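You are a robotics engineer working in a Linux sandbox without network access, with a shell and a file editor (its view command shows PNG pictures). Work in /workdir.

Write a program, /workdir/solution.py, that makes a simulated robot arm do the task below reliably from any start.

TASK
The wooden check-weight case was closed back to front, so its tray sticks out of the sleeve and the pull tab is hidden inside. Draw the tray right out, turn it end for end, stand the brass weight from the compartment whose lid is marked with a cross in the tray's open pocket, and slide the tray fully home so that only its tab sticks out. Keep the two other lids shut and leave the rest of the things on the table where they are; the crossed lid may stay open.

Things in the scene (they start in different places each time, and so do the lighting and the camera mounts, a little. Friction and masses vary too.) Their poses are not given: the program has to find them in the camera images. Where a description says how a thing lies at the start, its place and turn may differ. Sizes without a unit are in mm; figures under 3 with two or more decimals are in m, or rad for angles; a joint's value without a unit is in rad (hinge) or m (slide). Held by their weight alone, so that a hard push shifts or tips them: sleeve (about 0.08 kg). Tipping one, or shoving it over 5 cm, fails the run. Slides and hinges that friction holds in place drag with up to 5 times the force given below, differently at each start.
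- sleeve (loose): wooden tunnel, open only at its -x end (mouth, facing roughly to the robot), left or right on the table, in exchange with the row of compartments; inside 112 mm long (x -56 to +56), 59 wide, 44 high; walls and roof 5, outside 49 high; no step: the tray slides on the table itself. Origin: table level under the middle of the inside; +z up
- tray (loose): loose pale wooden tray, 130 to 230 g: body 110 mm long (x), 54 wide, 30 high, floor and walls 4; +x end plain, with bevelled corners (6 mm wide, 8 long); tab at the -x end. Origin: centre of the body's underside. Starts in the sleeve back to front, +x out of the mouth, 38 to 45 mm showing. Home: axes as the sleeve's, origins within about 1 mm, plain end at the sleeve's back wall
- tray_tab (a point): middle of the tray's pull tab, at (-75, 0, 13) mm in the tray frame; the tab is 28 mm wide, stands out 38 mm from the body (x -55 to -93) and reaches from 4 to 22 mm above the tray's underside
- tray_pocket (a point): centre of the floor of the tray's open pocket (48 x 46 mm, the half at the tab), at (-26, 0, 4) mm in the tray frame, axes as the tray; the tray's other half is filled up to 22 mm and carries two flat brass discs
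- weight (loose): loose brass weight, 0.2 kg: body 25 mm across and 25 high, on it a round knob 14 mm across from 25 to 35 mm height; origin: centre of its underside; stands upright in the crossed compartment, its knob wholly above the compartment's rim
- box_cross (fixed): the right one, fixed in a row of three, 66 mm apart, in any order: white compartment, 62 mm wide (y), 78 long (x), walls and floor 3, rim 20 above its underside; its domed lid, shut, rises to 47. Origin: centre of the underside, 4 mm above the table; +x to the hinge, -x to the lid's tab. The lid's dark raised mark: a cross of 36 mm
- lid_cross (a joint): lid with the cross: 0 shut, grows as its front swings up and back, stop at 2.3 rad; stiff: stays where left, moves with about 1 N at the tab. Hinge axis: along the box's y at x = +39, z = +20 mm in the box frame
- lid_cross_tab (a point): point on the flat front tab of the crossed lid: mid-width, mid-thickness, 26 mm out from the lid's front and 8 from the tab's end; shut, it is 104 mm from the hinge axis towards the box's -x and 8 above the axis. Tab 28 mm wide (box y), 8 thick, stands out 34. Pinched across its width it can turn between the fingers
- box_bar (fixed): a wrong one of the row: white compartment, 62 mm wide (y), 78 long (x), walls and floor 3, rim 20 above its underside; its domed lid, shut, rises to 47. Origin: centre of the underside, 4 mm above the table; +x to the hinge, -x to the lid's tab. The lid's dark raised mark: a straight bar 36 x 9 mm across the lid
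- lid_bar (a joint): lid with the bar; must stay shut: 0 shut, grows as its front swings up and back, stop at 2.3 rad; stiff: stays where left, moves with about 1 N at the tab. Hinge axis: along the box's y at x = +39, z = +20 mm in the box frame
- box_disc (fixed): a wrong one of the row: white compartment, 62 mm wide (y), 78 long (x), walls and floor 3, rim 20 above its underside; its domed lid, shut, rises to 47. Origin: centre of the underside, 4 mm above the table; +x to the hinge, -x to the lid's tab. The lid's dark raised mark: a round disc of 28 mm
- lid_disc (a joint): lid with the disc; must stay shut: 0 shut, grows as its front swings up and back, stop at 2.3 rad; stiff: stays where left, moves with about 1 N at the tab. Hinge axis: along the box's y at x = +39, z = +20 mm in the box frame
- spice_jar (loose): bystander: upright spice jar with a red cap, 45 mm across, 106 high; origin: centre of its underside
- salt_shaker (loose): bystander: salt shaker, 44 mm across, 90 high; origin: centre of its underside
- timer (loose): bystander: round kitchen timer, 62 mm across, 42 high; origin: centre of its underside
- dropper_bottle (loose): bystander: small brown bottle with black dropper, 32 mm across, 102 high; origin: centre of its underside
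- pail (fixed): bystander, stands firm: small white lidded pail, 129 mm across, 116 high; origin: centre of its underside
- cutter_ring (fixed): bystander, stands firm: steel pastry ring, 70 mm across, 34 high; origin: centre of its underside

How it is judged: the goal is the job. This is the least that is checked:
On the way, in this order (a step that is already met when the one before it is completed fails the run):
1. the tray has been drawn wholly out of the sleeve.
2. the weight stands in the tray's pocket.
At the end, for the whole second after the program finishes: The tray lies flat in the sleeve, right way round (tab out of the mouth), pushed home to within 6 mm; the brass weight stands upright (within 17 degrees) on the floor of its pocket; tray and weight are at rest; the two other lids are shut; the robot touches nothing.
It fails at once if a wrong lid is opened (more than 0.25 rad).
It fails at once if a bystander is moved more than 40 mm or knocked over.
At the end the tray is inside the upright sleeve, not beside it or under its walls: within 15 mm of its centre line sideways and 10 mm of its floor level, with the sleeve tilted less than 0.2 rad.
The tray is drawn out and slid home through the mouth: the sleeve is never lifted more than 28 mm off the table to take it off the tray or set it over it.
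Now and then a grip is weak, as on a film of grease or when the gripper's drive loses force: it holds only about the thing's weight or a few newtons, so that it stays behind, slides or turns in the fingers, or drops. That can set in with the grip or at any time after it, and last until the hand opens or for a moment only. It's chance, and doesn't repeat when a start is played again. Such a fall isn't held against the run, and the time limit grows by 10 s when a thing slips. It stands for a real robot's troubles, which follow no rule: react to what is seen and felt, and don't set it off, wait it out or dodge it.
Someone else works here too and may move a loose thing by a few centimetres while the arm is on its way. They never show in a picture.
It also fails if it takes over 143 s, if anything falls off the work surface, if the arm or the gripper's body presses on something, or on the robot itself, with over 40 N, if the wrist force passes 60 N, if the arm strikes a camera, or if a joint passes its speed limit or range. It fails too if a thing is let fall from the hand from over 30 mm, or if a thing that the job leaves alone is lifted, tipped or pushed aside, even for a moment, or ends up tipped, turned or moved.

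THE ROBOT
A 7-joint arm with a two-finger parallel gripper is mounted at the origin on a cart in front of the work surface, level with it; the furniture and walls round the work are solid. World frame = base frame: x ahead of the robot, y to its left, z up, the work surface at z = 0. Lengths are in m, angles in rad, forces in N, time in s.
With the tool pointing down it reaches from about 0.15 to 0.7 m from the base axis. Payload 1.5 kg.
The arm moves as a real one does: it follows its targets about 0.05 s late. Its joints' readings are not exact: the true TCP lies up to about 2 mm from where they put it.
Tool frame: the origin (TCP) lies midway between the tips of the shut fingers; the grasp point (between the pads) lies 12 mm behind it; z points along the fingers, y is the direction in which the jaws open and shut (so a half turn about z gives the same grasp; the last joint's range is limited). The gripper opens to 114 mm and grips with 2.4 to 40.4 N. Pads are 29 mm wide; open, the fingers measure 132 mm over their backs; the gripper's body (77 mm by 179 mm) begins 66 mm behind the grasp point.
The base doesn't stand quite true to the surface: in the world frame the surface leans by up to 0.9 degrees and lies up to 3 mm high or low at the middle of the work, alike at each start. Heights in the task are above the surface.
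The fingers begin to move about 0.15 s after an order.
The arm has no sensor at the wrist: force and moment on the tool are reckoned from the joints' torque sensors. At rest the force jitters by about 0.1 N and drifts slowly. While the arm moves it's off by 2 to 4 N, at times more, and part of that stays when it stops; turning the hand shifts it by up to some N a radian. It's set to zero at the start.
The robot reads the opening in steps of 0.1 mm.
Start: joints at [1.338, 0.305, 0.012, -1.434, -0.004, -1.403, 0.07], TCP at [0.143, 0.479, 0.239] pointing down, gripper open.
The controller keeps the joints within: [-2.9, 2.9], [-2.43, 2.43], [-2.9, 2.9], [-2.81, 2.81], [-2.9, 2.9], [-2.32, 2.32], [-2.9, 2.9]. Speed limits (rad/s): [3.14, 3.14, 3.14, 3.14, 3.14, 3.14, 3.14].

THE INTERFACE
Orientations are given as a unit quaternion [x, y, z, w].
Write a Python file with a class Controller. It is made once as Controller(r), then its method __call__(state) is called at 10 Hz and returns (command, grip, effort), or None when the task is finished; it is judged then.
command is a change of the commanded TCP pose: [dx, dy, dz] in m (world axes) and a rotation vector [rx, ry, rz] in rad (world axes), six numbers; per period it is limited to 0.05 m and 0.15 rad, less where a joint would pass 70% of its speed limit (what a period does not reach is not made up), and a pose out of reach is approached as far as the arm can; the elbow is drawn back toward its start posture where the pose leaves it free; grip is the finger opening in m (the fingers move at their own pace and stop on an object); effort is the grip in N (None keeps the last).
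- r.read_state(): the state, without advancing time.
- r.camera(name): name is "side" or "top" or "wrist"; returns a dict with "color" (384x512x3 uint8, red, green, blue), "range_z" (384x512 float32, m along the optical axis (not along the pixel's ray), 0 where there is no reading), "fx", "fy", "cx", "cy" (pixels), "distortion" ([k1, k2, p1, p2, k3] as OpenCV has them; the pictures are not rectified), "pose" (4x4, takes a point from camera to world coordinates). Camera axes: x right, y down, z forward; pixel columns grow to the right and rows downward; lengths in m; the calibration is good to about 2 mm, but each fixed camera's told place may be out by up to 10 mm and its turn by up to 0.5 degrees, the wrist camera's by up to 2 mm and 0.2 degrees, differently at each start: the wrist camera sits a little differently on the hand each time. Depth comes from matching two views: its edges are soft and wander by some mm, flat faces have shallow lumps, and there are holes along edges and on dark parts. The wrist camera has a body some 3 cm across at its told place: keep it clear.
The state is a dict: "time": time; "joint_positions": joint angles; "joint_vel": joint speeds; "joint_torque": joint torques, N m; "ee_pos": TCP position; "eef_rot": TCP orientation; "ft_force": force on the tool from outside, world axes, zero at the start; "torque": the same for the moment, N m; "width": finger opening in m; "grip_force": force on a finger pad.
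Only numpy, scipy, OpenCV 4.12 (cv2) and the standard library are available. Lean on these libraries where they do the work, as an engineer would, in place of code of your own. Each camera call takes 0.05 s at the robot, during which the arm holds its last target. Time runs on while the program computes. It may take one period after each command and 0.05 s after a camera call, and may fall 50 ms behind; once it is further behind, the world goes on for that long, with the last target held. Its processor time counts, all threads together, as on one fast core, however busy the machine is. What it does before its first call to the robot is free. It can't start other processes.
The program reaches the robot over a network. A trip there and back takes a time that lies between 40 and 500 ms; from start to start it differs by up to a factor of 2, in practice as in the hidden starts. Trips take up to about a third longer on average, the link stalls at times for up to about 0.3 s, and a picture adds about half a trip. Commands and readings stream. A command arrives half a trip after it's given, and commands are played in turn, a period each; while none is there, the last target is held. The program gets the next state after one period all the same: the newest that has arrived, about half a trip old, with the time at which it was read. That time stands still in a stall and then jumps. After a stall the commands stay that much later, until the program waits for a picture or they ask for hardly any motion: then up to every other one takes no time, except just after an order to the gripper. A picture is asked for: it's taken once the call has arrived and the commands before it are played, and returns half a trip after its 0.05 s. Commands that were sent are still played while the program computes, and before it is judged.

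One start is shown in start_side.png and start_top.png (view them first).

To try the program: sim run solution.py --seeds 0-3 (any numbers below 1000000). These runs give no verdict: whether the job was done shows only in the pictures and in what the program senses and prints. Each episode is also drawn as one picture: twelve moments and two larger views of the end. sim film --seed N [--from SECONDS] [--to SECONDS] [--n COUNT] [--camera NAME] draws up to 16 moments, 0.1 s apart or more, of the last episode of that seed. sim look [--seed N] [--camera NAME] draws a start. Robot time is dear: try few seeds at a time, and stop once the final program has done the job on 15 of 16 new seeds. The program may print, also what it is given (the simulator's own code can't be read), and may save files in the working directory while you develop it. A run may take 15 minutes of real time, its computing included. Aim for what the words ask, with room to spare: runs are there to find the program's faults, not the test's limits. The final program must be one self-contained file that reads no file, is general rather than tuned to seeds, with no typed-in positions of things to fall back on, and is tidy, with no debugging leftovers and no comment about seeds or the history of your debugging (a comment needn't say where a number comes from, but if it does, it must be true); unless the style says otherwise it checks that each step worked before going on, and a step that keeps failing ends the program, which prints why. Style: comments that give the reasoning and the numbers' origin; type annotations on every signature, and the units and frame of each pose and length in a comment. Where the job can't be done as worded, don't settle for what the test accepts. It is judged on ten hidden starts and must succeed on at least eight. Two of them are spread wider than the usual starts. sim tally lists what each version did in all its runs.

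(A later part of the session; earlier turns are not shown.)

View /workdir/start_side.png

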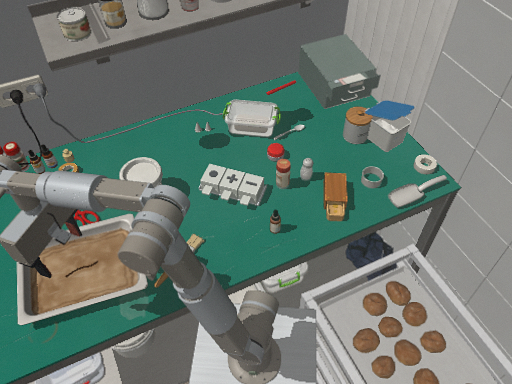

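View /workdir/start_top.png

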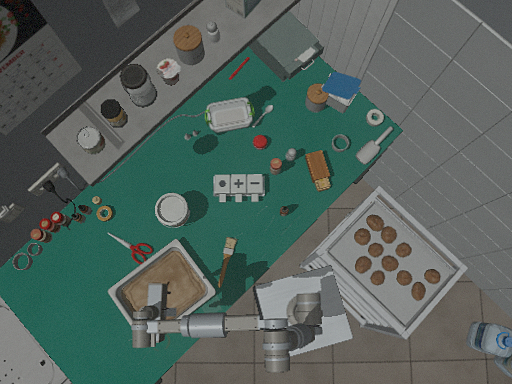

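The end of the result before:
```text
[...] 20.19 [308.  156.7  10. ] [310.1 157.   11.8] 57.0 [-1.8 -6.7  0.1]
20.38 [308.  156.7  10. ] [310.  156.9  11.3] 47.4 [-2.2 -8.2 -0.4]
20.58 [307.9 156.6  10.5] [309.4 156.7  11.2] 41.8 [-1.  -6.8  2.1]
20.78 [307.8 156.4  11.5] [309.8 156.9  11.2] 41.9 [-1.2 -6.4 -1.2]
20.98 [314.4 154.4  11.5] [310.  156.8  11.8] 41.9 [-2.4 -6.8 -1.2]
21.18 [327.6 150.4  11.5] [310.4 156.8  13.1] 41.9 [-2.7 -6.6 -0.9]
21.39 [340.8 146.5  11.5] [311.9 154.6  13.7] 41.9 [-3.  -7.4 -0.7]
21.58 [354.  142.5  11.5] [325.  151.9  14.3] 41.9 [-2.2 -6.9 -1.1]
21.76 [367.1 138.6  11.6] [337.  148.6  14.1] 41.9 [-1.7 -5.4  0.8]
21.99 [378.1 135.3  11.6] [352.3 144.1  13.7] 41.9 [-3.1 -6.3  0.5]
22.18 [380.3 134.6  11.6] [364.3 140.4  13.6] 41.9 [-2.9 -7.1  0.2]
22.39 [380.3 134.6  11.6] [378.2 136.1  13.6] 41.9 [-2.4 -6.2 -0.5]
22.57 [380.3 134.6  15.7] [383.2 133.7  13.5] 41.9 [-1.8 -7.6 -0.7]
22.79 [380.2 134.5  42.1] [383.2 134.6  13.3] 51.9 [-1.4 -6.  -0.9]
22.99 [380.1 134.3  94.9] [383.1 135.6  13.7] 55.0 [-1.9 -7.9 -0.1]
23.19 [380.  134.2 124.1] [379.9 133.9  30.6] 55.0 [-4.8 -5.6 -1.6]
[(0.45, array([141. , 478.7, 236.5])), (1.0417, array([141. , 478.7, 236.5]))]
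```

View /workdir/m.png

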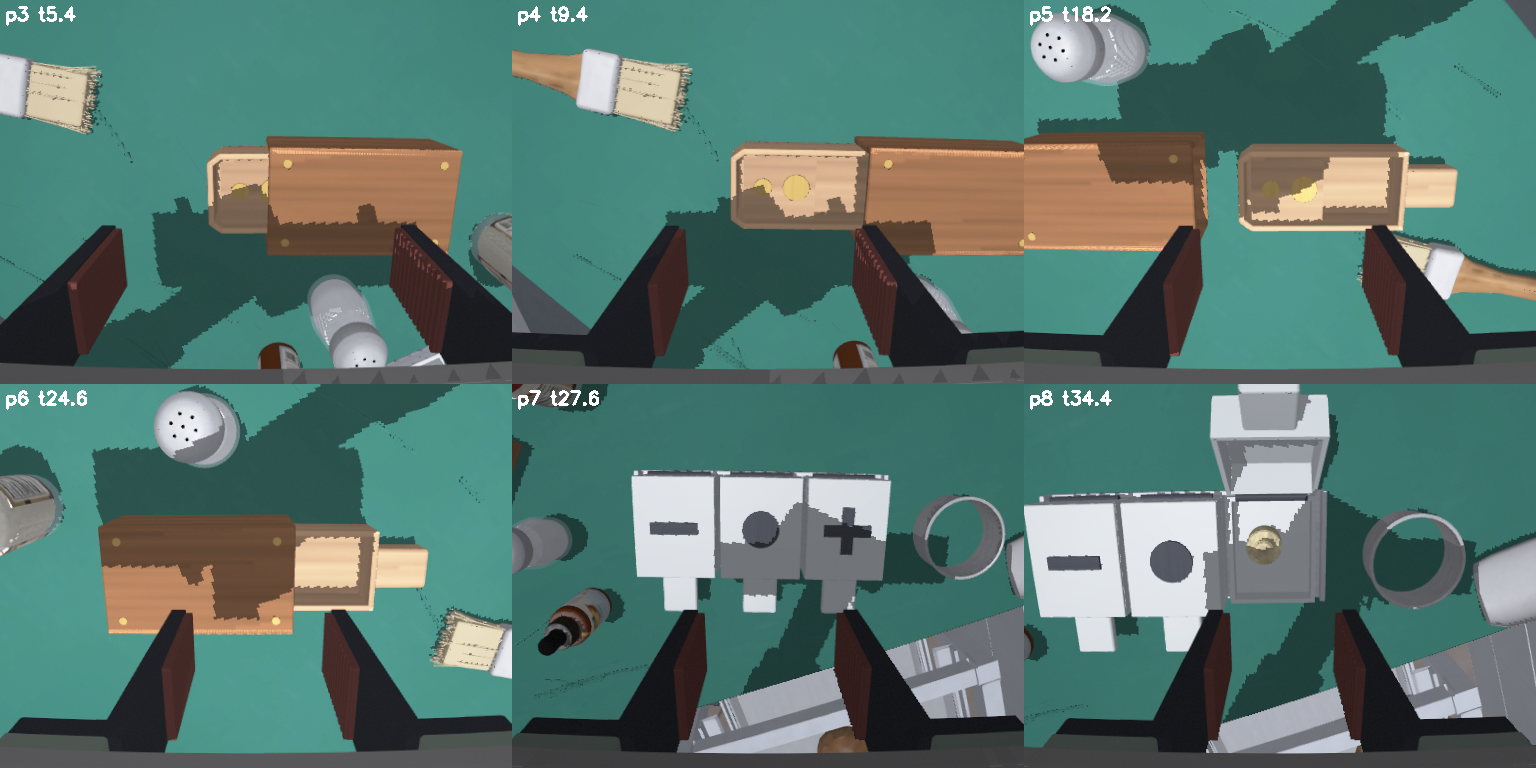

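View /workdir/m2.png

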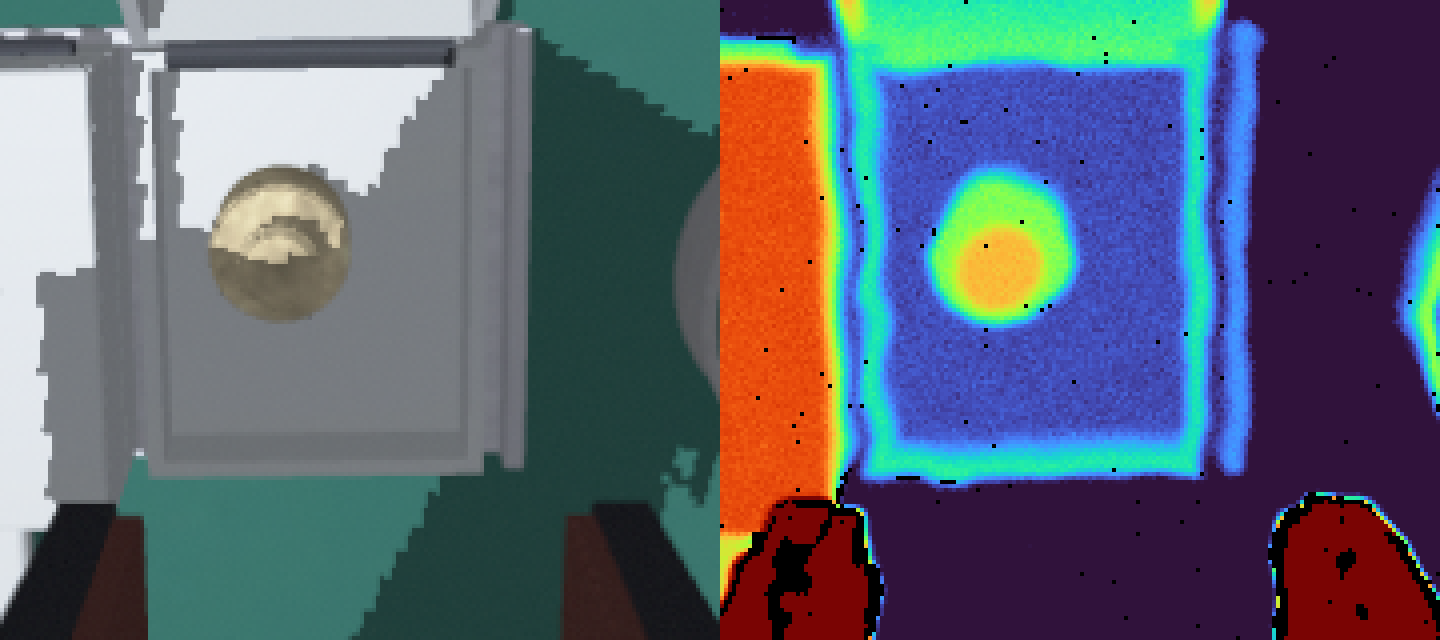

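```bash
cd /workdir; cat > t_brush.py <<'E'
class Controller(Controller):
    def work(s):
        a=s.arm
        s.find_stations(); s.calibrate_wrist_camera()
        yield from s.survey_case()
        a.opening=0
        yield from s.travel(hand_pose([.33,.225],.125,0)); yield from a.wait(1.5); a.adopt_reading()
        v=yield from s.look()
        P=v.points[v.firm&(v.height>.003)&(v.height<.03)]; P=P[np.hypot(P[:,0]-.33,P[:,1]-.225)<.07]
        for x in np.arange(.27,.39,.01):
            q=P[abs(P[:,0]-x)<.005]
            if len(q)>20: print(round(x,2),q[:,1].min(),q[:,1].max(),np.percentile(q[:,2],[50,95]))
        q=P[abs(P[:,0]-.34)<.005].mean(0)
        def touch(xy,zs):
            yield from s.travel(hand_pose(xy,.125,0)); yield from a.move((hand_pose(xy,zs[0]+.002,0),.1))
            for z in zs:
                yield from a.move((hand_pose(xy,z,0),.02)); yield from a.wait(.8)
                zz=((a.state['ee_pos']-a.table[:3,3])@a.table[:3,:3])[2]
                print(z,round(zz,4),a.state['ft_force'])
                if a.state['ft_force'][2]>10: break
        yield from touch(q,[.012,.009,.006,.004,.002])
        yield from touch([.33,.14],[.003,.002,.001,0,-.001,-.002,-.003])
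        yield from s.rise()
E
sh run.sh 0 t_brush.py
```

```text
seed 0: ran (20.27 s, 0.15 s of it while the program computed)
  peaks (forces smoothed over 0.04 s; joint_speed as a share of its limit): {'wrist_N': 16.88, 'joint_speed': 0.31}
  printed:
    calib [-1.6254  0.3365  0.3342] top [ 0.512  0.092 -0.2  ] [ 0.536 -0.172  0.2  ]
       3.2 p2 case dS [ -6.7   4.3 -88.6] rel [  -39.7     0.6 -3127.9] err [0.9 0.3 2. ]
    0.27 0.24855986 0.25914392 [0.0142 0.0159]
    0.28 0.24693158 0.25591114 [0.0131 0.0151]
    0.29 0.24603389 0.25195417 [0.0124 0.0147]
    0.3 0.24362676 0.25032294 [0.013  0.0162]
    0.31 0.20021257 0.24872579 [0.0161 0.0175]
    0.32 0.19189799 0.24629128 [0.0138 0.0171]
    0.33 0.18781933 0.23949176 [0.0132 0.0145]
    0.34 0.18100153 0.23320322 [0.0132 0.0145]
    0.35 0.1811946 0.22825868 [0.0128 0.0145]
    0.36 0.19969837 0.2261538 [0.0083 0.0139]
    0.012 0.0134 [ 0.2311 -3.6537 11.9401]
    0.003 0.0029 [ 2.6564 -2.587  -1.143 ]
    0.002 0.002 [ 2.1675 -2.8106  0.0539]
    0.001 0.001 [ 1.8318 -3.2005  0.0447]
    0 0.0001 [ 2.6536 -3.8872  1.0975]
    -0.001 0.0 [ 1.7142 -3.3389  9.6061]
    -0.002 0.0 [-0.3375 -4.8963 15.4734]
    Done: the tray is home with the weight in its pocket.
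    tag 437912 cpu 1.5
seed 0 drawn, picture: /workdir/pics/film_4_0.png
1 run
```

```bash
cd /workdir; for s in $(seq 30 109); do sim look --seed $s --camera top | sed "s/picture: /$s /"; done > looks.txt; python3 -c "
from vz import *
d=pickle.load(open(glob.glob('data/p0*')[0],'rb'))['top']
ims=[]
for l in open('looks.txt'):
    s,f=l.split()
    d['color']=cv2.imread(f)[...,::-1]
    o=ortho(d,z=0.02,res=.0033,x=(.22,.78),y=(-.38,.42)); cv2.putText(o,s,(3,14),0,.5,(255,255,255),1); ims.append(o)
cv2.imwrite('m.png',np.vstack([np.hstack(ims[i:i+8]) for i in range(0,80,8)]))
"
```

View /workdir/m.png

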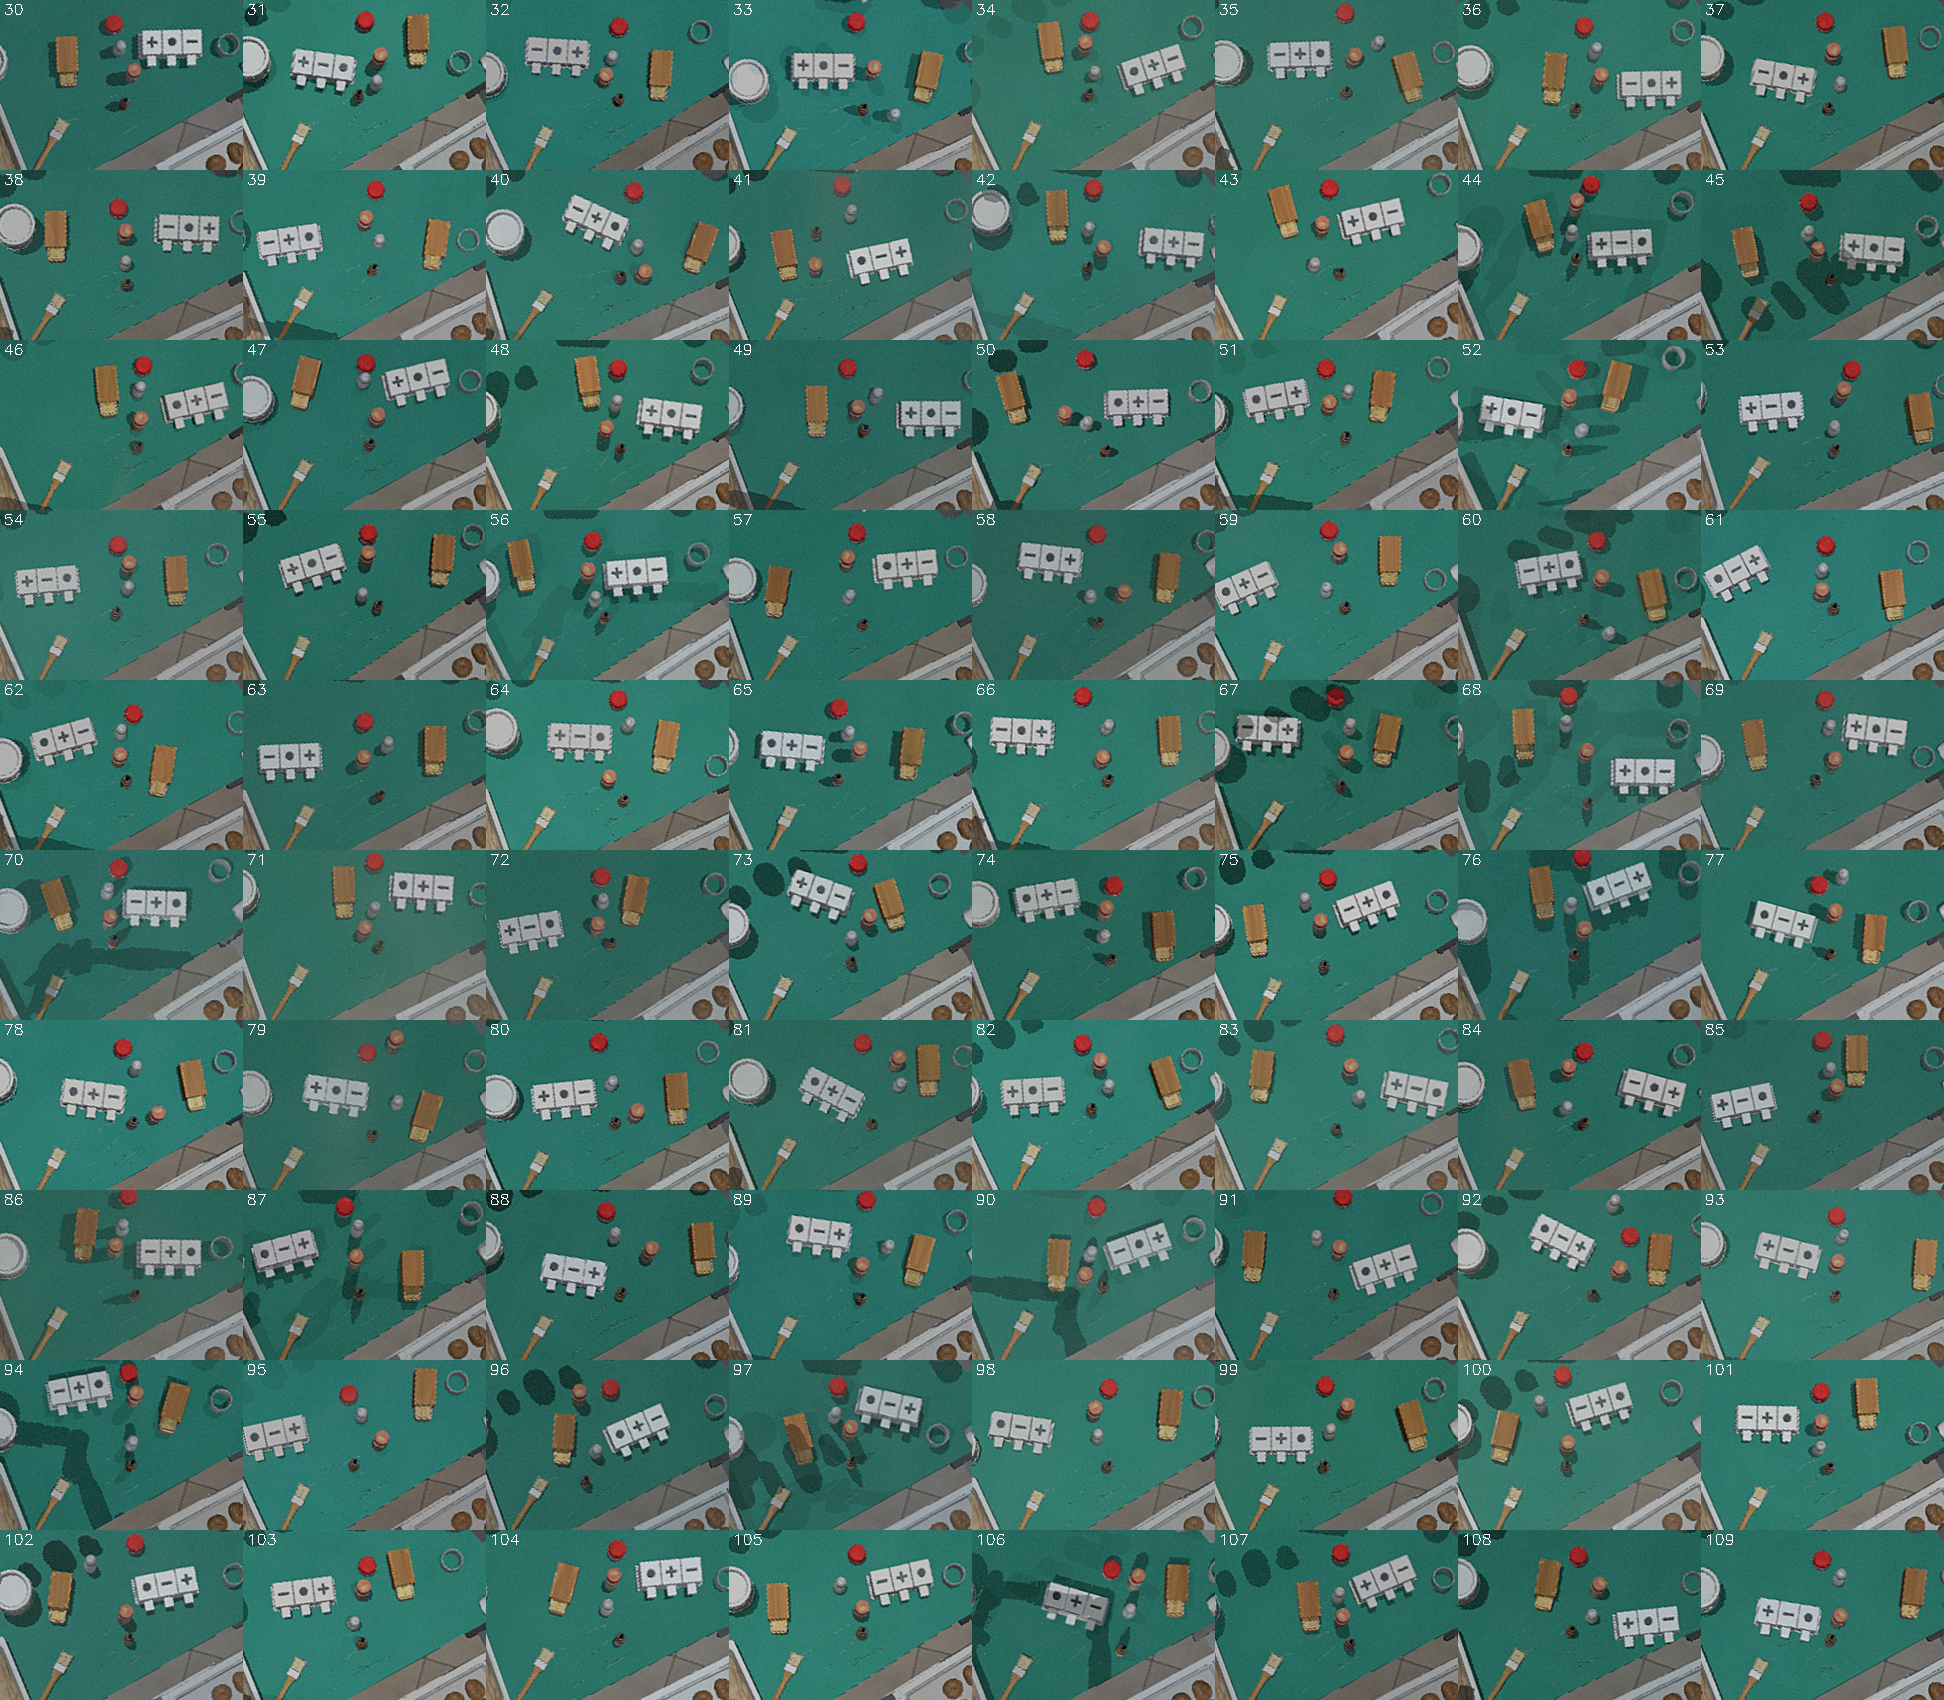

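```bash
cd /workdir; python3 - <<'E'
from ed import *
rep('''  hand pose     [x, y, z''','''  carried pose  [x, y, yaw, lift, pitch] of the tray in the hand; positive pitch dips its nose.
  hand pose     [x, y, z''')
rep("POCKET_BOX = (-0.050, -0.002, -0.023, 0.023)","POCKET_BOX = (-0.051, -0.001, -0.023, 0.023)  # its ends as measured between the fingers")
rep("self.brass = (green > 1.35 * blue) & (green > 0.7 * red) & (red > green)","self.brass = (red > 1.15 * blue) & (green > 0.8 * red) & (green < 1.05 * red)")
between("    def find_knob(","def match(",'''    def blobs(self, mask: Array) -> list[Array]:
        """The points (n, 3) of each connected patch of a mask, specks aside."""
        mask = cv2.morphologyEx(mask.astype(np.uint8), cv2.MORPH_CLOSE, np.ones((3, 3)))
        count, labels, stats, _ = cv2.connectedComponentsWithStats(mask)
        return [self.points[(labels == i) & self.valid] for i in range(1, count)
                if 25 < stats[i, cv2.CC_STAT_AREA] < 4000]

    def find_upright_weight(self) -> Array | None:
        """Centre (x, y, z) of the upright weight's underside, or None.

        It shows as a 14 mm brass disc with a shoulder all round, 10 mm lower.
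        """
        around = self.points[self.height > 0.015]
        # It may stand on the table, in the pocket, in its box, on the tray's block or on a roof.
        for floor in (BOX_FLOOR, POCKET_FLOOR, 0.0, 0.022, 0.05):
            for knob in self.blobs(self.brass & (np.abs(self.height - floor - WEIGHT_TOP) < 0.003)):
                centre, top = knob[:, :2].mean(0), np.median(knob[:, 2])
                spread = 2 * np.sqrt(np.linalg.eigvalsh(np.cov(knob[:, :2].T)))  # a disc's radius
                if spread[0] < 0.0045 or spread[1] > 0.009:
                    continue
                ring = around[np.abs(np.linalg.norm(around[:, :2] - centre, axis=1) - 0.01) < 0.0015, 2]
                if len(ring) > 10 and abs(top - np.median(ring) - 0.01) < 0.004:
                    return np.r_[centre, top - WEIGHT_TOP]
        return None


''')
between("    def distance_from(","    def unknown(",'''    def distance_from(self, cells: Array) -> Array:
        """Each cell's distance from the nearest of the marked cells."""
        return (cv2.distanceTransform((~cells).astype(np.uint8), cv2.DIST_L2, cv2.DIST_MASK_PRECISE) - 0.5) * self.CELL

''')
rep("from scipy.ndimage import distance_transform_edt\n","")
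between("@dataclass(frozen=True)\nclass Grip","# ---------------------------------------------------------------------------- moving",'''@dataclass(frozen=True)
class Grip:
    """A way to hold the tray, in the tray frame."""
    x: float  # of the TCP
    z: float
    yaw: float  # of the hand; pi / 2 has the jaws along the tray
    width: float

    def hand(self, tray: Array, turns: int = 0) -> Array:
        """Hand pose for the tray's carried pose, with the hand wound on by some half turns."""
        lift, pitch = tray[3:]
        yaw = self.yaw + turns * np.pi
        xy = to_table(tray, (self.x * np.cos(pitch) + self.z * np.sin(pitch), 0.0))
        z = lift - self.x * np.sin(pitch) + self.z * np.cos(pitch)
        return hand_pose(xy, z, tray[2] + yaw, pitch * np.cos(yaw), pitch * np.sin(yaw))

    def rim(self, half: Array) -> Array:
        """Points (tray frame) round a rectangle about the TCP, given its tool-frame half sizes."""
        polygon = corners((-half[0], half[0], -half[1], half[1]))
        return to_table(np.array([self.x, 0.0, self.yaw]), np.vstack([polygon, outline(polygon, 0.015)[0]]))

    def fingers(self, play: float = 0.0) -> Array:
        """Points (tray frame) round both fingers, each standing off by `play`."""
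        return self.rim(np.array([PAD_HALF, self.width / 2 + play + FINGER]))


# One finger in the pocket, one on the nose: near the centre of mass, and a tray that slips is
# still caged between the fingers.
BLOCK_GRIP = Grip(0.027, 0.013, np.pi / 2, 0.056)
# One finger in the pocket, one on the tab's end: leaves the nose free to enter the sleeve.
TAIL_GRIP = Grip(-0.072, 0.011, np.pi / 2, 0.042)
# Across the walls, for where those two find no room or the weight is in the pocket.
NOSE_GRIP = Grip(0.038, 0.018, 0.0, 0.054)
WAIST_GRIP = Grip(-0.03, 0.018, 0.0, 0.054)
PLAY = 0.006  # between each open finger and what it is to grip
TRAY_RIM = np.vstack([TRAY_BODY, TRAY_TAB, outline(TRAY_BODY, 0.015)[0], outline(TRAY_TAB, 0.015)[0]])

SKIM = 0.004  # lift of a carried tray: a weak grip then has nowhere to drop it
# Failing that: over flat things with the gripper's body above the loose bystanders (106 mm),
# over the sleeve (49 mm), over everything.
LIFTS = (SKIM, 0.03, 0.062, 0.125)


def carried(tray: Array, lift: float = 0.0, pitch: float = 0.0) -> Array:
    return np.r_[tray[:3], lift, pitch]


def lane_pose(sleeve: Array, inside: float, backward: bool, veer: float, ramp: bool) -> Array:
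    """Carried pose of the tray with the given length of its body inside the sleeve.

    The less is inside, the more it may veer within the 5 mm of side play. On the ramp its
    underside passes the mouth 11 mm up, of the 14 that the roof allows, and rises 1 in 10
    outward, which clears 20 mm at 90 mm from the mouth.
    """
    engaged = max(inside, 1e-4)
    axis = compose(sleeve, MOUTH_X + engaged / 2, 0.0, np.clip(veer, -0.0035 / engaged, 0.0035 / engaged))
    pose = compose(axis, inside - engaged / 2 - NOSE_X, 0.0, np.pi * backward)
    if not ramp:
        return carried(pose, SKIM)
    return carried(pose, 0.011 + 0.1 * (NOSE_X - inside), -0.1 if backward else 0.1)


def plan_lane(clutter: Clutter, sleeve: Array, grip: Grip, insides: Array,
              backward: bool) -> list[Array] | None:
    """Carried poses through the mouth that miss the clutter, flat and straight if possible."""
    rim = np.vstack([TRAY_RIM, grip.fingers()])
    best = (-np.inf, None)
    for ramp in (False, True):
        room = clutter.distance_from(clutter.height > (0.02 if ramp else 0.0))
        for veer in (0.0, 0.1, -0.1, 0.2, -0.2, 0.3, -0.3):
            poses = [lane_pose(sleeve, inside, backward, veer, ramp) for inside in insides]
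            gap = min(room[clutter.index(to_table(np.array(poses)[:, None], rim))].min(),
                      clutter.body_gap([grip.hand(pose) for pose in poses]))
            merit = min(gap, 0.009) - 0.006 * abs(veer) - 0.003 * ramp
            if gap > 0.003 and merit > best[0]:
                best = (merit, poses)
            if best[0] > 0.0085:
                return best[1]
    return best[1]


class Planner:
    """Finds ways over the open table for the tray, held level in one grip at one lift."""

    PIVOT = np.array([(NOSE_X + TAIL_X) / 2, 0.0])  # tray frame; turning about it sweeps least
    # Distances from the clutter, from the sleeve and of the tray's middle from the table's edge.
    NEEDED = np.array([0.012, 0.007, 0.018])
    WANTED = np.array([0.03, 0.012, 0.04])
    WORTH = np.array([6.0, 10.0, 4.0])  # m of detour for each m short of what is wanted

    def __init__(self, clutter: Clutter, sleeve: Array, grip: Grip, lift: float) -> None:
        self.clutter, self.sleeve, self.lift = clutter, sleeve, lift
        self.tray_rim = np.vstack([TRAY_RIM, grip.fingers()]) - self.PIVOT
        self.body_rim = grip.rim(BODY_HALF) - self.PIVOT
        unknown = clutter.unknown()
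        self.tray_room = clutter.distance_from((clutter.height > max(lift - 0.009, 0.0)) | unknown)
        self.body_room = clutter.distance_from(clutter.height > lift + grip.z + BODY_START - 0.007)
        self.support = clutter.distance_from(clutter.void | unknown)

    def shift(self, pose: Array, sign: int) -> Array:
        """A planar pose moved from the tray's origin to its pivot (1) or back (-1)."""
        return np.r_[to_table(pose, sign * self.PIVOT), pose[2]]

    def margins(self, pivots: Array) -> Array:
        """The three distances (..., 3) at planar poses (..., 3) of the pivot."""
        index = self.clutter.index
        rim = to_table(pivots[..., None, :], self.tray_rim)
        room = np.minimum(self.tray_room[index(rim)].min(-1),
                          self.body_room[index(to_table(pivots[..., None, :], self.body_rim))].min(-1))
        apart = box_distance(to_local(self.sleeve, rim), SLEEVE_BOX).min(-1) + (self.lift > 0.055)
        return np.stack([room, apart, self.support[index(to_table(pivots, -self.PIVOT))]], -1)

    def spots(self, near: Array) -> Array:
        """Grid points (n, 2) round a point that are worth trying for the pivot."""
        grid = np.mgrid[-0.21:0.211:0.015, -0.21:0.211:0.015].reshape(2, -1).T + near[:2]
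        index, radius = self.clutter.index(grid), np.linalg.norm(grid, axis=1)
        # The TCP stays within 0.06 m of the pivot, and so within the arm's reach.
        return grid[(self.tray_room[index] > 0.03) & (self.support[index] > 0.01) & (radius > 0.26) & (radius < 0.66)]

    def parking(self, near: Array) -> Array | None:
        """A planar pose like the given one where the tray can be set down and taken up again."""
        pivot = self.shift(near, 1)
        spots = self.spots(pivot)
        pivots = np.c_[spots, np.full(len(spots), pivot[2])]
        margins = self.margins(pivots)
        cost = np.linalg.norm(spots - pivot[:2], axis=1) + np.maximum(self.WANTED - margins, 0) @ self.WORTH
        cost[(margins < self.NEEDED + [PLAY, PLAY, 0.0]).any(1)] = np.inf
        return self.shift(pivots[cost.argmin()], -1) if np.isfinite(cost).any() else None

    def way(self, start: Array, goal: Array) -> tuple[float, list[Array]] | None:
        """Cost (m) and carried poses of the best way between planar poses, yaws unwrapped.

        The tray goes to a spot, turns there and goes on, doing part of the turn on either leg.
        """
        first, last = self.shift(start, 1), self.shift(goal, 1)
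        # The ends are given, so no more can be asked of the way than they have themselves.
        ends = self.margins(np.array([first, last])).min(0)
        needed = np.minimum(self.NEEDED, np.maximum(ends - 0.003, [0.001, 0.001, -1.0]))
        spots = self.spots(last)
        if not len(spots) or (ends < needed).any():
            return None
        vias = [np.c_[spots, np.full(len(spots), yaw)] for yaw in np.linspace(first[2], last[2], 5)]

        def leg(a: Array, b: Array, count: int) -> Array:
            return self.margins(np.linspace(a, b, count)).min(0)

        outs = [leg(first, via, 10) for via in vias[:3]]
        spins = [leg(a, b, 5) for a, b in zip(vias, vias[1:])]
        backs = {j: leg(vias[j], last, 10) for j in (2, 3, 4)}
        length = np.linalg.norm(spots - first[:2], axis=1) + np.linalg.norm(spots - last[:2], axis=1)
        best = (np.inf, [])
        for i, j in itertools.product(range(3), backs):
            least = np.min([outs[i], backs[j]] + spins[i:j], 0)
            cost = length + np.maximum(self.WANTED - least, 0) @ self.WORTH
            cost[(least < needed).any(1)] = np.inf
            k = cost.argmin()
            if cost[k] < best[0]:
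                best = (cost[k], [first, vias[i][k], vias[j][k], last])
        if not best[1]:
            return None
        pivots = np.vstack([np.linspace(a, b, 9)[1:] for a, b in zip(best[1], best[1][1:])])
        return best[0], [carried(self.shift(pivot, -1), self.lift) for pivot in pivots]


@dataclass(frozen=True)
class Carry:
    """A planned move of the tray: its carried poses from lift-off to set-down, leg by leg."""
    grip: Grip
    turns: int  # half turns of the hand
    legs: list[tuple[list[Array], float]]  # carried poses and their speed


''')
rep('''        self.adopt_reading()

    def adopt''','''        self.adopt_reading()
        self.in_step = False  # the first reading is some mm off the pose that the arm starts from

    def adopt''')
rep("        yield from self.arm.wait(PERIOD)  # the arm settles on its target with the first command\n","")
rep('''        yield from arm.wait(2 * PERIOD)
''','''        yield from arm.wait(0.4)
''')
between("        # A command cut short by","        return view\n\n    def remember",'''        # A command cut short by a joint's speed is not made up, so check the bookkeeping.
        if not arm.in_step or np.linalg.norm(arm.state["ee_pos"] - arm.position) > 0.0025:
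            yield from arm.wait(1.2)
            arm.adopt_reading()
            arm.in_step = True
''')
rep('''        self.arm.state = state = self.robot.read_state()
        self.arm.adopt_reading()
        tool = np.eye(4)
        tool[:3, :3], tool[:3, 3] = self.arm.rotation.as_matrix(), self.arm.position
''','''        state = self.robot.read_state()
        tool = np.eye(4)
        tool[:3, :3], tool[:3, 3] = Rotation.from_quat(state["eef_rot"]).as_matrix(), state["ee_pos"]
''')
rep('''        self.loaded = False  # whether the weight has been put into the pocket
''','''        self.sleeve = self.tray = self.row = self.box = np.zeros(3)  # planar poses, as last seen
        self.lid: float | None = None  # the crossed lid's angle, None after it has been handled
        self.weight = np.zeros(2)  # (x, y) at which to look for the weight
        self.loaded = False  # whether the weight stands in the pocket
''')
rep('''        yield from self.arm.move((at_height(here, max(here[2], floor)), FAST),
                                 (at_height(goal, max(goal[2], floor)), FAST), (goal, FAST))''','''        # A weight that slips at low speed lands on its foot instead of tumbling.
        speed = 0.2 if self.arm.held else FAST
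        yield from self.arm.move((at_height(here, max(here[2], floor)), FAST),
                                 (at_height(goal, max(goal[2], floor)), speed), (goal, FAST))''')
rep("                    self.lid = 0.0\n","                    self.lid, self.weight = 0.0, self.box[:2]\n")
rep('''(at_height(goal, clear + 0.012), 0.25), (goal, CAREFUL))
''','''(at_height(goal, clear + 0.012), 0.2), (goal, CAREFUL))
        yield from self.arm.wait(0.3)  # the arm creeps in its last millimetre
''')
between("    def check_lane(","    def entered(","")
between("    def advance_tray(","    # ------------------------------------------------------------------------ lid and weight",'''    def advance_tray(self) -> Steps:
        x, y, yaw = relative(self.sleeve, self.tray)
        inside = x + NOSE_X - MOUTH_X  # length of its body in the sleeve, either way round
        in_lane = abs(y) < 0.03 and x < 0.01
        if abs(yaw) < 1.3:
            plan = self.plan_entry(inside if in_lane and abs(yaw) < 0.35 and inside > -0.04 else None)
        elif in_lane and abs(yaw) > 2.6 and inside > -0.046:
            if inside > 0.036 and (yield from self.hook_out(inside)):
                return
            plan = self.plan_turn(inside)
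        else:
            plan = self.plan_turn(None)
        yield from self.carry_tray(plan)

    def can_take(self, grip: Grip, tray: Array) -> bool:
        """Whether the open hand can come down on the tray at a planar pose in this grip."""
        fingers = to_table(tray, grip.fingers(PLAY))
        room = self.clutter.distance_from(self.clutter.height > grip.z - 0.003)
        return (not (self.loaded and grip.yaw) and room[self.clutter.index(fingers)].min() > 0.001
                and box_distance(to_local(self.sleeve, fingers), SLEEVE_BOX).min() > 0.003
                and self.clutter.body_gap([grip.hand(carried(tray))]) > 0.003)

    def draw_lane(self, grip: Grip, inside: float) -> list[Array] | None:
        """Carried poses that draw the back to front tray out until its tab is 14 mm clear."""
        return plan_lane(self.clutter, self.sleeve, grip, np.linspace(inside, -0.052, 9), True)

    def hook_out(self, inside: float) -> Steps:
        """Pull the tray by its nose wall until a finger fits into its pocket.

        Returns False, without moving, if there is no room for that or for what follows.
        """
        arm = self.arm
        for left in (0.022, 0.03):  # of the body in the sleeve; the finger needs 34 mm or less
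            hooked = lane_pose(self.sleeve, left, True, 0.0, False)[:3]
            # One fingertip goes into the 8 mm deep recess, its pad 9 mm behind the 4 mm wall.
            # A hook needs no grip, and a pull ahead of the centre of mass keeps the tray straight.
            opening = 0.02
            start, end = (hand_pose(to_table(tray, (NOSE_X - behind + opening / 2, 0.0)), 0.0255, hooked[2] + np.pi / 2)
                          for tray, behind in ((self.tray, 0.013), (hooked, 0.004)))
            swept = to_table(np.linspace(np.r_[self.tray[:2], hooked[2]], hooked, 5)[:, None], TRAY_RIM)
            if (self.clutter.distance_from(self.clutter.height > 0)[self.clutter.index(swept)].min() > 0.003
                    and self.clutter.body_gap([start, end]) > 0.003
                    and self.can_take(BLOCK_GRIP, hooked) and self.draw_lane(BLOCK_GRIP, left)):
                break
        else:
            return False
        start = arm.nearest(start)
        end[3] = start[3]
        arm.opening = opening
        yield from self.descend(start, 0.045)
        yield from arm.move((end, 0.05))
        yield from arm.wait(0.2)
        yield from arm.move((end + 0.003 / (inside - left + 0.009) * (start - end), CAREFUL))
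        self.tray = hooked
        yield from self.rise()
        arm.opening = BLOCK_GRIP.width + 2 * PLAY
        return True

    def plan_turn(self, inside: float | None) -> Carry:
        """Plan to draw the tray out, if it is in the sleeve, and set it down the right way round."""
        # 26 mm before the mouth leaves room to open the finger that is on the nose.
        front = compose(self.sleeve, MOUTH_X - NOSE_X - 0.026, 0.0, 0.0)
        for grip in (BLOCK_GRIP, WAIST_GRIP, NOSE_GRIP):
            if not self.can_take(grip, self.tray):
                continue
            lead = [carried(self.tray, SKIM)] if inside is None else self.draw_lane(grip, inside)
            if lead is None:
                continue
            ground = Planner(self.clutter, self.sleeve, grip, 0.0)
            if (ground.margins(ground.shift(front, 1)) > [0.006, 0.0, 0.018]).all():
                goals = [front]
            else:
                goals = [ground.parking(front)]
            # The last joint cannot make a whole half turn with the jaws across the tray.
            goals += [ground.parking(front + [0.0, 0.0, yaw]) for yaw in (1.0, -1.0)]
            for lift, goal in itertools.product(LIFTS, goals):
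                plan = None if goal is None else self.connect(grip, lift, lead, [carried(goal, SKIM)])
                if plan is not None:
                    return plan
        raise Failure("there is no room to draw the tray out and turn it")

    def plan_entry(self, inside: float | None) -> Carry:
        """Plan to slide the tray's nose in until the sleeve guides it, its pocket still open.

        `inside` is given if the tray already stands in the lane, facing the mouth.
        """
        ground = self.clutter.distance_from(self.clutter.height > 0)
        for depth in (0.05, 0.056, 0.063):  # deeper if its tab would come to rest on something
            rest = lane_pose(self.sleeve, depth, False, 0.0, False)
            if ground[self.clutter.index(to_table(rest, TRAY_RIM))].min() > 0.004:
                break
        # The grip at the tail has too long a lever for anything but a short, low move.
        for grip in (WAIST_GRIP, TAIL_GRIP) if inside is None else (TAIL_GRIP, WAIST_GRIP):
            trail = plan_lane(self.clutter, self.sleeve, grip, np.linspace(-0.02, depth, 8), False)
            if trail is None or not self.can_take(grip, self.tray):
                continue
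            trail.append(carried(rest, SKIM))
            lead = [carried(self.tray, SKIM)]
            if inside is not None:
                plan = self.wind_hand(grip, [(lead + trail, 0.05)])
                if plan is not None:
                    return plan[1]
            for lift in LIFTS:
                plan = self.connect(grip, lift, lead, trail)
                if plan is not None:
                    return plan
        raise Failure("there is no room to bring the tray to the sleeve's mouth")

    def connect(self, grip: Grip, lift: float, lead: list[Array], trail: list[Array]) -> Carry | None:
        """Join two runs of carried poses by a way at the given lift, turning either way round."""
        if lift < max(lead[-1][3], trail[0][3]):
            return None
        planner = Planner(self.clutter, self.sleeve, grip, lift)
        start, goal = lead[-1][:3], trail[0][:3]
        short = wrap(goal[2] - start[2])
        options = []
        for swing in (short, short - np.sign(short) * 2 * np.pi)[:1 + (abs(short) > 2.0)]:
            end = np.r_[goal[:2], start[2] + swing]
            if self.wind_hand(grip, [([carried(start), carried(end)], BRISK)], False) is None:
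                continue
            found = planner.way(start, end)
            if found is None:
                continue
            onward = [pose + [0, 0, end[2] - goal[2], 0, 0] for pose in trail]
            wound = self.wind_hand(grip, [(lead, CAREFUL), ([carried(start, lift)] + found[1], 0.12), (onward, 0.05)], False)
            if wound is not None:
                options.append((found[0] + 0.04 * wound[0], wound[1]))
        return min(options, key=lambda option: option[0])[1] if options else None

    def wind_hand(self, grip: Grip, legs: list[tuple[list[Array], float]],
                  unwrap: bool = True) -> tuple[float, Carry] | None:
        """Choose the half turns that keep the last joint in range all along a carry.

        Returns the angle that the hand must first turn through and the carry, or None.
        """
        if unwrap:
            first = legs[0][0][0][2]
            legs = [([np.r_[p[:2], first + wrap(p[2] - first), p[3:]] for p in poses], speed) for poses, speed in legs]
        hands = np.array([grip.hand(pose) for poses, _ in legs for pose in poses])
        options = [(abs(hands[0, 3] + n * np.pi - self.arm.pose[3]), n) for n in range(-6, 7)
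                   if np.abs(wind(hands) - n * np.pi).max() < MAX_WIND]
        return (min(options)[0], Carry(grip, min(options)[1], legs)) if options else None

    def carry_tray(self, plan: Carry) -> Steps:
        arm, grip = self.arm, plan.grip
        first, last = plan.legs[0][0][0], plan.legs[-1][0][-1]
        standing = carried(np.r_[self.tray[:2], first[2] + wrap(self.tray[2] - first[2])])
        arm.opening = grip.width + 2 * PLAY
        yield from self.travel(at_height(grip.hand(standing, plan.turns), HOVER))
        yield from self.descend(grip.hand(standing, plan.turns), 0.045)
        yield from arm.grasp(grip.width, 35.0)
        for poses, speed in plan.legs:
            self.tray = poses[len(poses) // 2][:3]  # where to look for it if it slips on this leg
            yield from arm.move(*[(grip.hand(pose, plan.turns), speed) for pose in poses])
        self.tray = last[:3]
        arm.effort = 12.0  # a tray that has sagged then slides back up instead of jamming
        yield from arm.move((grip.hand(carried(last, 0.001), plan.turns), 0.03))
        yield from arm.wait(0.2)
        yield from arm.release(grip.width + 2 * PLAY)
        yield from self.rise()

    def push_home(self) -> Steps:
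        """Push the tray with the shut fingers until its nose meets the back wall."""
        arm = self.arm
        yield from self.look_at_case(-0.04)
        if not self.entered():
            yield from self.advance_tray()
            return False
        if relative(self.sleeve, self.tray)[0] > HOME_X - 0.0025:
            return True
        start, end, back, reached = self.plan_push()
        arm.opening = 0.0
        yield from self.travel(at_height(start, HOVER))
        yield from arm.wait(0.4)  # for the fingers to shut
        yield from self.descend(start, 0.04)
        yield from arm.move((end + 0.15 * (start - end), 0.04), (end, 0.02))
        yield from arm.wait(0.4)
        self.tray = reached
        yield from arm.move((back, CAREFUL))
        yield from self.rise()
        return False

    def plan_push(self) -> tuple[Array, Array, Array, Array]:
        """Hand poses to start at, push to and draw back to, and the tray's planar pose then.

        Best is the flat back of a finger on the tab's end, 2 mm further than home, by which the
        loose sleeve gives way. Where that has no room the hand leans sideways, turns across the
        lane, or makes a first push on the rear wall above the tab, which stops short of the roof.
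        """
        options = []
        for (face, z, goal), (yaw, half), lean in itertools.product(
                ((TAIL_X, 0.013, HOME_X + 0.002), (-NOSE_X, 0.0255, HOME_X - 0.014)),
                ((np.pi / 2, FINGER), (0.0, PAD_HALF)), (0.0, 0.2, -0.2)):
            if goal < relative(self.sleeve, self.tray)[0] + 0.003 or (lean and face != TAIL_X):
                continue
            reached = compose(self.sleeve, goal, 0.0, 0.0)
            places = ((self.tray, 0.007), (reached, 0.0), (reached, 0.008))
            spots = [to_table(tray, (face - half - gap, 0.0)) for tray, gap in places]
            turned = self.arm.nearest(hand_pose(spots[0], z, self.sleeve[2] + yaw))[3]
            across = turned - self.sleeve[2]
            poses = [hand_pose(xy, z, turned, -lean * np.sin(across), lean * np.cos(across)) for xy in spots]
            room = self.clutter.distance_from(self.clutter.height > z - 0.005)[self.clutter.index(spots[0])]
            gap = min(room - 0.015, self.clutter.body_gap(poses))
            options.append((min(gap, 0.008) - 1e-4 * len(options), gap, *poses, reached))
        _, gap, *plan = max(options, key=lambda option: option[0])
        if gap < 0.002:
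            raise Failure("there is no room for the hand to push the tray home")
        return tuple(plan)

''')
between("    def look_into_box(","    def open_lid(",'''    def look_down_on(self, xy: Array, height: float = TRAVEL) -> Steps:
        """Take a picture of the place (x, y), with the hand square to the row; returns its View."""
        yield from self.travel(within_reach(hand_pose(xy, height, self.box[2])))
        view = yield from self.look()
        self.remember(view)
        return view

''')
rep('''            self.view = yield from self.look_into_box()
            self.lid = self.view.lid_angle(self.box)
''','''            self.lid = (yield from self.look_down_on(self.box[:2], 0.17)).lid_angle(self.box)
''')
rep("(way[0], CAREFUL))\n","(way[0], CAREFUL))\n        yield from arm.wait(0.2)\n")
between("    def load_weight(",None,'''    def load_weight(self) -> Steps:
        """Carry the weight by its knob to the pocket, and see it standing there."""
        arm = self.arm
        for height in (TRAVEL, 0.28):
            view = yield from self.look_down_on(self.weight, height)
            weight = view.find_upright_weight()
            if weight is not None:
                break
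        else:
            raise Failure("the weight is not to be seen standing anywhere")
        if self.in_pocket(weight):
            return True
        expected, self.weight = self.weight, weight[:2]
        if height > TRAVEL or np.linalg.norm(self.weight - expected) > 0.06:
            return False  # look again from close by
        hold = WEIGHT_SHOULDER + 0.0012  # TCP above the weight's underside: just off its shoulder
        pose, arm.opening = self.pinch_at_knob(view, weight[:2], weight[2] + hold, self.box[2])
        yield from self.travel(at_height(pose, TRAVEL))
        yield from self.descend(pose, pose[2] + 0.015)
        yield from arm.grasp(KNOB_WIDTH, 35.0)
        try:
            yield from self.rise()
            view = yield from self.look_at_case(POCKET_XY[0])
            # Mid-pocket, or as far back as keeps the fingers from a tray that is entered deep.
            mouth = to_local(self.tray, to_table(self.sleeve, (MOUTH_X, 0.0)))[0]
            spot = to_table(self.tray, (np.clip(mouth - 0.028, -0.034, POCKET_XY[0]), 0.0))
            pose, opening = self.pinch_at_knob(view, spot, POCKET_FLOOR + hold + 0.0015, self.tray[2] + np.pi / 2)
            yield from self.travel(at_height(pose, TRAVEL))
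            yield from self.descend(pose, 0.06)
        finally:
            self.weight = np.array(arm.state["ee_pos"][:2])  # where it is, also if it has slipped
        yield from arm.release(opening)
        yield from self.rise()
        weight = (yield from self.look_at_case(POCKET_XY[0])).find_upright_weight()
        return weight is not None and self.in_pocket(weight)

    def in_pocket(self, weight: Array) -> bool:
        """Note and return whether the weight, given by its underside (x, y, z), is in the pocket."""
        self.loaded = bool(box_distance(to_local(self.tray, weight), POCKET_BOX) == 0
                           and abs(weight[2] - POCKET_FLOOR) < 0.003)
        return self.loaded

    def pinch_at_knob(self, view: View, xy: Array, z: float, yaw: float) -> tuple[Array, float]:
        """Hand pose and opening for the knob at (x, y): near the given yaw, clear of what is seen."""
        points = view.points[view.firm & (view.height > z + 0.001)]
        points = points[np.abs(np.linalg.norm(points[:, :2] - xy, axis=1) - 0.03) < 0.016]
        options = []
        for turn, opening in itertools.product(np.arange(-3, 5) * np.pi / 8, (0.026, 0.022, 0.019)):
            pose = self.arm.nearest(hand_pose(xy, z, yaw + turn))
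            reach = opening / 2 + FINGER
            local = to_local(np.r_[xy, pose[3]], points)
            gap = min(box_distance(local, (-PAD_HALF, PAD_HALF, -reach, reach)).min(initial=1.0),
                      self.clutter.body_gap([pose]), (opening - KNOB_WIDTH) / 2)
            options.append((gap - 0.001 * abs(turn) + 0.01 * opening, gap, pose, opening))
        _, gap, pose, opening = max(options, key=lambda option: option[0])
        if gap < 0.001:
            raise Failure("there is no room for the fingers at the weight")
        return pose, opening
''')
save()
t=open('tail.py').read()
i=t.index("    def choose_way"); j=t.index("    def survey_row")
t=t[:i]+'''    def carry_tray(s,p):
        P=[q for l in p.legs for q in l[0]]
        print('     carry grip',p.grip.x,'maxlift %.3f'%max(q[3] for q in P),'ramp',any(q[4] for q in P),'lead_end',relative(s.sleeve,p.legs[0][0][-1]),'end',relative(s.sleeve,P[-1]),'bodygap %.3f'%s.clutter.body_gap([p.grip.hand(q) for q in P]))
        s.ev.append(('carry',p.grip.x,P,s.clutter.height.copy(),s.clutter.void.copy(),s.clutter.unknown(),s.sleeve.copy()))
        yield from super().carry_tray(p)
    def plan_push(s):
        o=super().plan_push(); print('     push',o[0][2:]-[0,s.sleeve[2],0,0],'gap %.3f'%s.clutter.body_gap(list(o[:2]))); return o
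    def pinch_at_knob(s,v,xy,z,yaw):
        o=super().pinch_at_knob(v,xy,z,yaw); print('     knob at',to_local(s.box,xy),'turn %.2f'%(o[0][3]-yaw),o[1],'gap %.3f'%s.clutter.body_gap([o[0]])); return o
'''+t[j:]
t=t.replace("'find_knob'","'find_upright_weight'")
open('tail.py','w').write(t)
E
sh run.sh 0-1
```

```text
seed 0: ran (68.09 s, 0.93 s of it while the program computed)
  peaks (forces smoothed over 0.04 s; joint_speed as a share of its limit): {'wrist_N': 16.14, 'joint_speed': 0.47}
  printed:
    calib [-1.5906  0.3617  0.1421] top [ 0.512  0.092 -0.2  ] [ 0.536 -0.172  0.2  ]
       4.6 p2 case dS [ -5.2   4.2 -87.8] rel [  -41.2     0.6 -3130.2] err [0. 0. 0.]
       6.9 p3 case dS [-2.2 -0.7 -4.1] rel [  -38.9     0.6 -3124.7] err [-0.3  0.7  0. ]
      12.1 p4 case dS [ 0.  -0.1  4. ] rel [ -90.9    2.9 3133.8] err [1.4 0.1 0.3]
         carry grip 0.027 maxlift 0.004 ramp False lead_end [-0.163  -0.     -3.1416] end [-0.2292 -0.0586  1.    ] bodygap 0.041
      15.0    grasp 55.8 F 35.0 err [ 0.  -0.1 -0.2] [-0.6 -0.3 -0.2]
      22.9 p5 NOCASE dS [0. 0. 0.] rel [-229.2  -58.6 1000. ] err [0.8 0.4 0.4]
      24.4 p6 case dS [ 2.5 -0.6 -3.3] rel [-231.4  -59.  1005.4] err [-0.2 -0.2 -0.1]
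         carry grip -0.03 maxlift 0.030 ramp True lead_end [-0.2314 -0.059   1.0054] end [-0.061  0.     0.   ] bodygap 0.032
      28.4    grasp 53.8 F 35.0 err [-0.9 -0.4 -0.5] [ 1.4 -0.5 -1.2]
      37.0 p7 case dS [-2.4  0.5  1.3] rel [-58.3  -0.4   6.3] err [-0.3  0.8 -0.1]
      39.2 p8 box [ 0.5432 -0.2315  0.1823] row [ 0.5312 -0.1666  0.1823]
      41.5    grasp 27.8 F 20.0 err [-0.3 -1.  -1.7] [ 2.  -1.6 -1. ]
           lid_angle 2.0286460668829664
           find_upright_weight [ 0.5463 -0.2252  0.0066]
         knob at [0.0042 0.0056] turn 0.00 0.026 gap 0.036
      49.9    grasp 11.5 F 35.0 err [ 0.2 -0.1 -0. ] [ 2.8 -3.1  0.3]
      53.6 p11 case dS [-0.1 -0.2  4.2] rel [-58.8  -0.3  -0.9] err [-1.3 -0.1  0.3]
         knob at [-0.0535  0.3678] turn 0.00 0.026 gap 0.041
      57.7 p12 case dS [0.1 0.1 0.4] rel [-58.6  -0.1   4.9] err [0.1 0.  0.3]
           find_upright_weight [0.4216 0.1201 0.004 ]
      58.9 p13 case dS [ 1.9 -0.  -1.2] rel [-60.6  -0.6 -10.6] err [-0.2  0.   0.1]
         push [ 0.013   1.5708 -0.      0.    ] gap 0.033
      66.6 p14 case dS [ 1.  -0.1  7.1] rel [ 2.1  0.1 -6.4] err [0.1 1.5 0.2]
    Done: the tray is home with the weight in its pocket.
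    tag 2192857 cpu 6.7
seed 1: ran (63.88 s, 0.68 s of it while the program computed)
  peaks (forces smoothed over 0.04 s; joint_speed as a share of its limit): {'wrist_N': 13.63, 'joint_speed': 0.51}
  printed:
    calib [-1.1304 -1.5792  0.1481] top [ 0.616 -0.124  0.2  ] [0.528 0.22  0.2  ]
       5.5 p2 case dS [-1.6 -8.  75.5] rel [ -46.4    0.  3120.8] err [0. 0. 0.]
       7.9 p3 case dS [-0.6 -1.  -0.6] rel [ -45.1    0.4 3128. ] err [ 0.1 -0.1 -0.7]
      12.9 p4 case dS [ 1.9 -0.1 -7.6] rel [  -83.5    -0.6 -3132.5] err [1.4 0.3 0.5]
         carry grip 0.027 maxlift 0.004 ramp False lead_end [-0.1609 -0.0213 -2.9416] end [-0.137  0.     0.   ] bodygap 0.056
      15.7    grasp 55.8 F 35.0 err [ 0.1  0.  -0.6] [-3.9  2.8 -0.1]
      23.6 p5 case dS [-1.9  0.5  1.1] rel [-134.9    0.2   -1.2] err [0.1 0.2 1.4]
         carry grip -0.072 maxlift 0.018 ramp True lead_end [-0.048  0.     0.   ] end [-0.048  0.     0.   ] bodygap 0.056
      26.5    grasp 41.8 F 35.0 err [-0.7  0.4 -0.6] [ 1.2  1.3 -1.5]
      32.3 p6 case dS [-0.2 -0.2 -2.9] rel [-47.1   0.1  20.9] err [-0.2 -0.   0. ]
      35.0 p7 box [0.5321 0.2014 0.1186] row [0.5321 0.2014 0.1186]
      37.4    grasp 27.8 F 20.0 err [-0.3 -0.3 -1.3] [-1.9  0.8  1.4]
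           lid_angle 2.0156708149773013
           find_upright_weight [0.5303 0.198  0.0066]
         knob at [-0.0021 -0.0031] turn 0.00 0.026 gap 0.041
      45.9    grasp 11.3 F 35.0 err [0.  0.3 0.1] [-2.7  0.9  0.8]
      49.6 p10 case dS [ 0.1 -0.1  0.6] rel [-47.6  -1.2  -2.2] err [ 0.2  0.1 -1.4]
         knob at [-0.0372 -0.3551] turn -9.42 0.026 gap 0.056
      53.8 p11 case dS [-0.1 -0.  -4. ] rel [-47.3  -1.    6.7] err [ 0.3 -0.1  0.4]
           find_upright_weight [ 0.5359 -0.156   0.0041]
      55.1 p12 case dS [-0. -0.  1.] rel [-47.5  -1.2   0.3] err [ 0.6  0.6 -0. ]
         push [ 0.013  -1.5708  0.      0.    ] gap 0.053
      62.3 p13 case dS [ 1.6  0.1 -2.6] rel [ 2.   1.  12.3] err [-0.1 -0.2  0. ]
    Done: the tray is home with the weight in its pocket.
    tag 2175620 cpu 4.8
seed 0 drawn, picture: /workdir/pics/film_6_0.png
seed 1 drawn, picture: /workdir/pics/film_6_1.png
2 run
```

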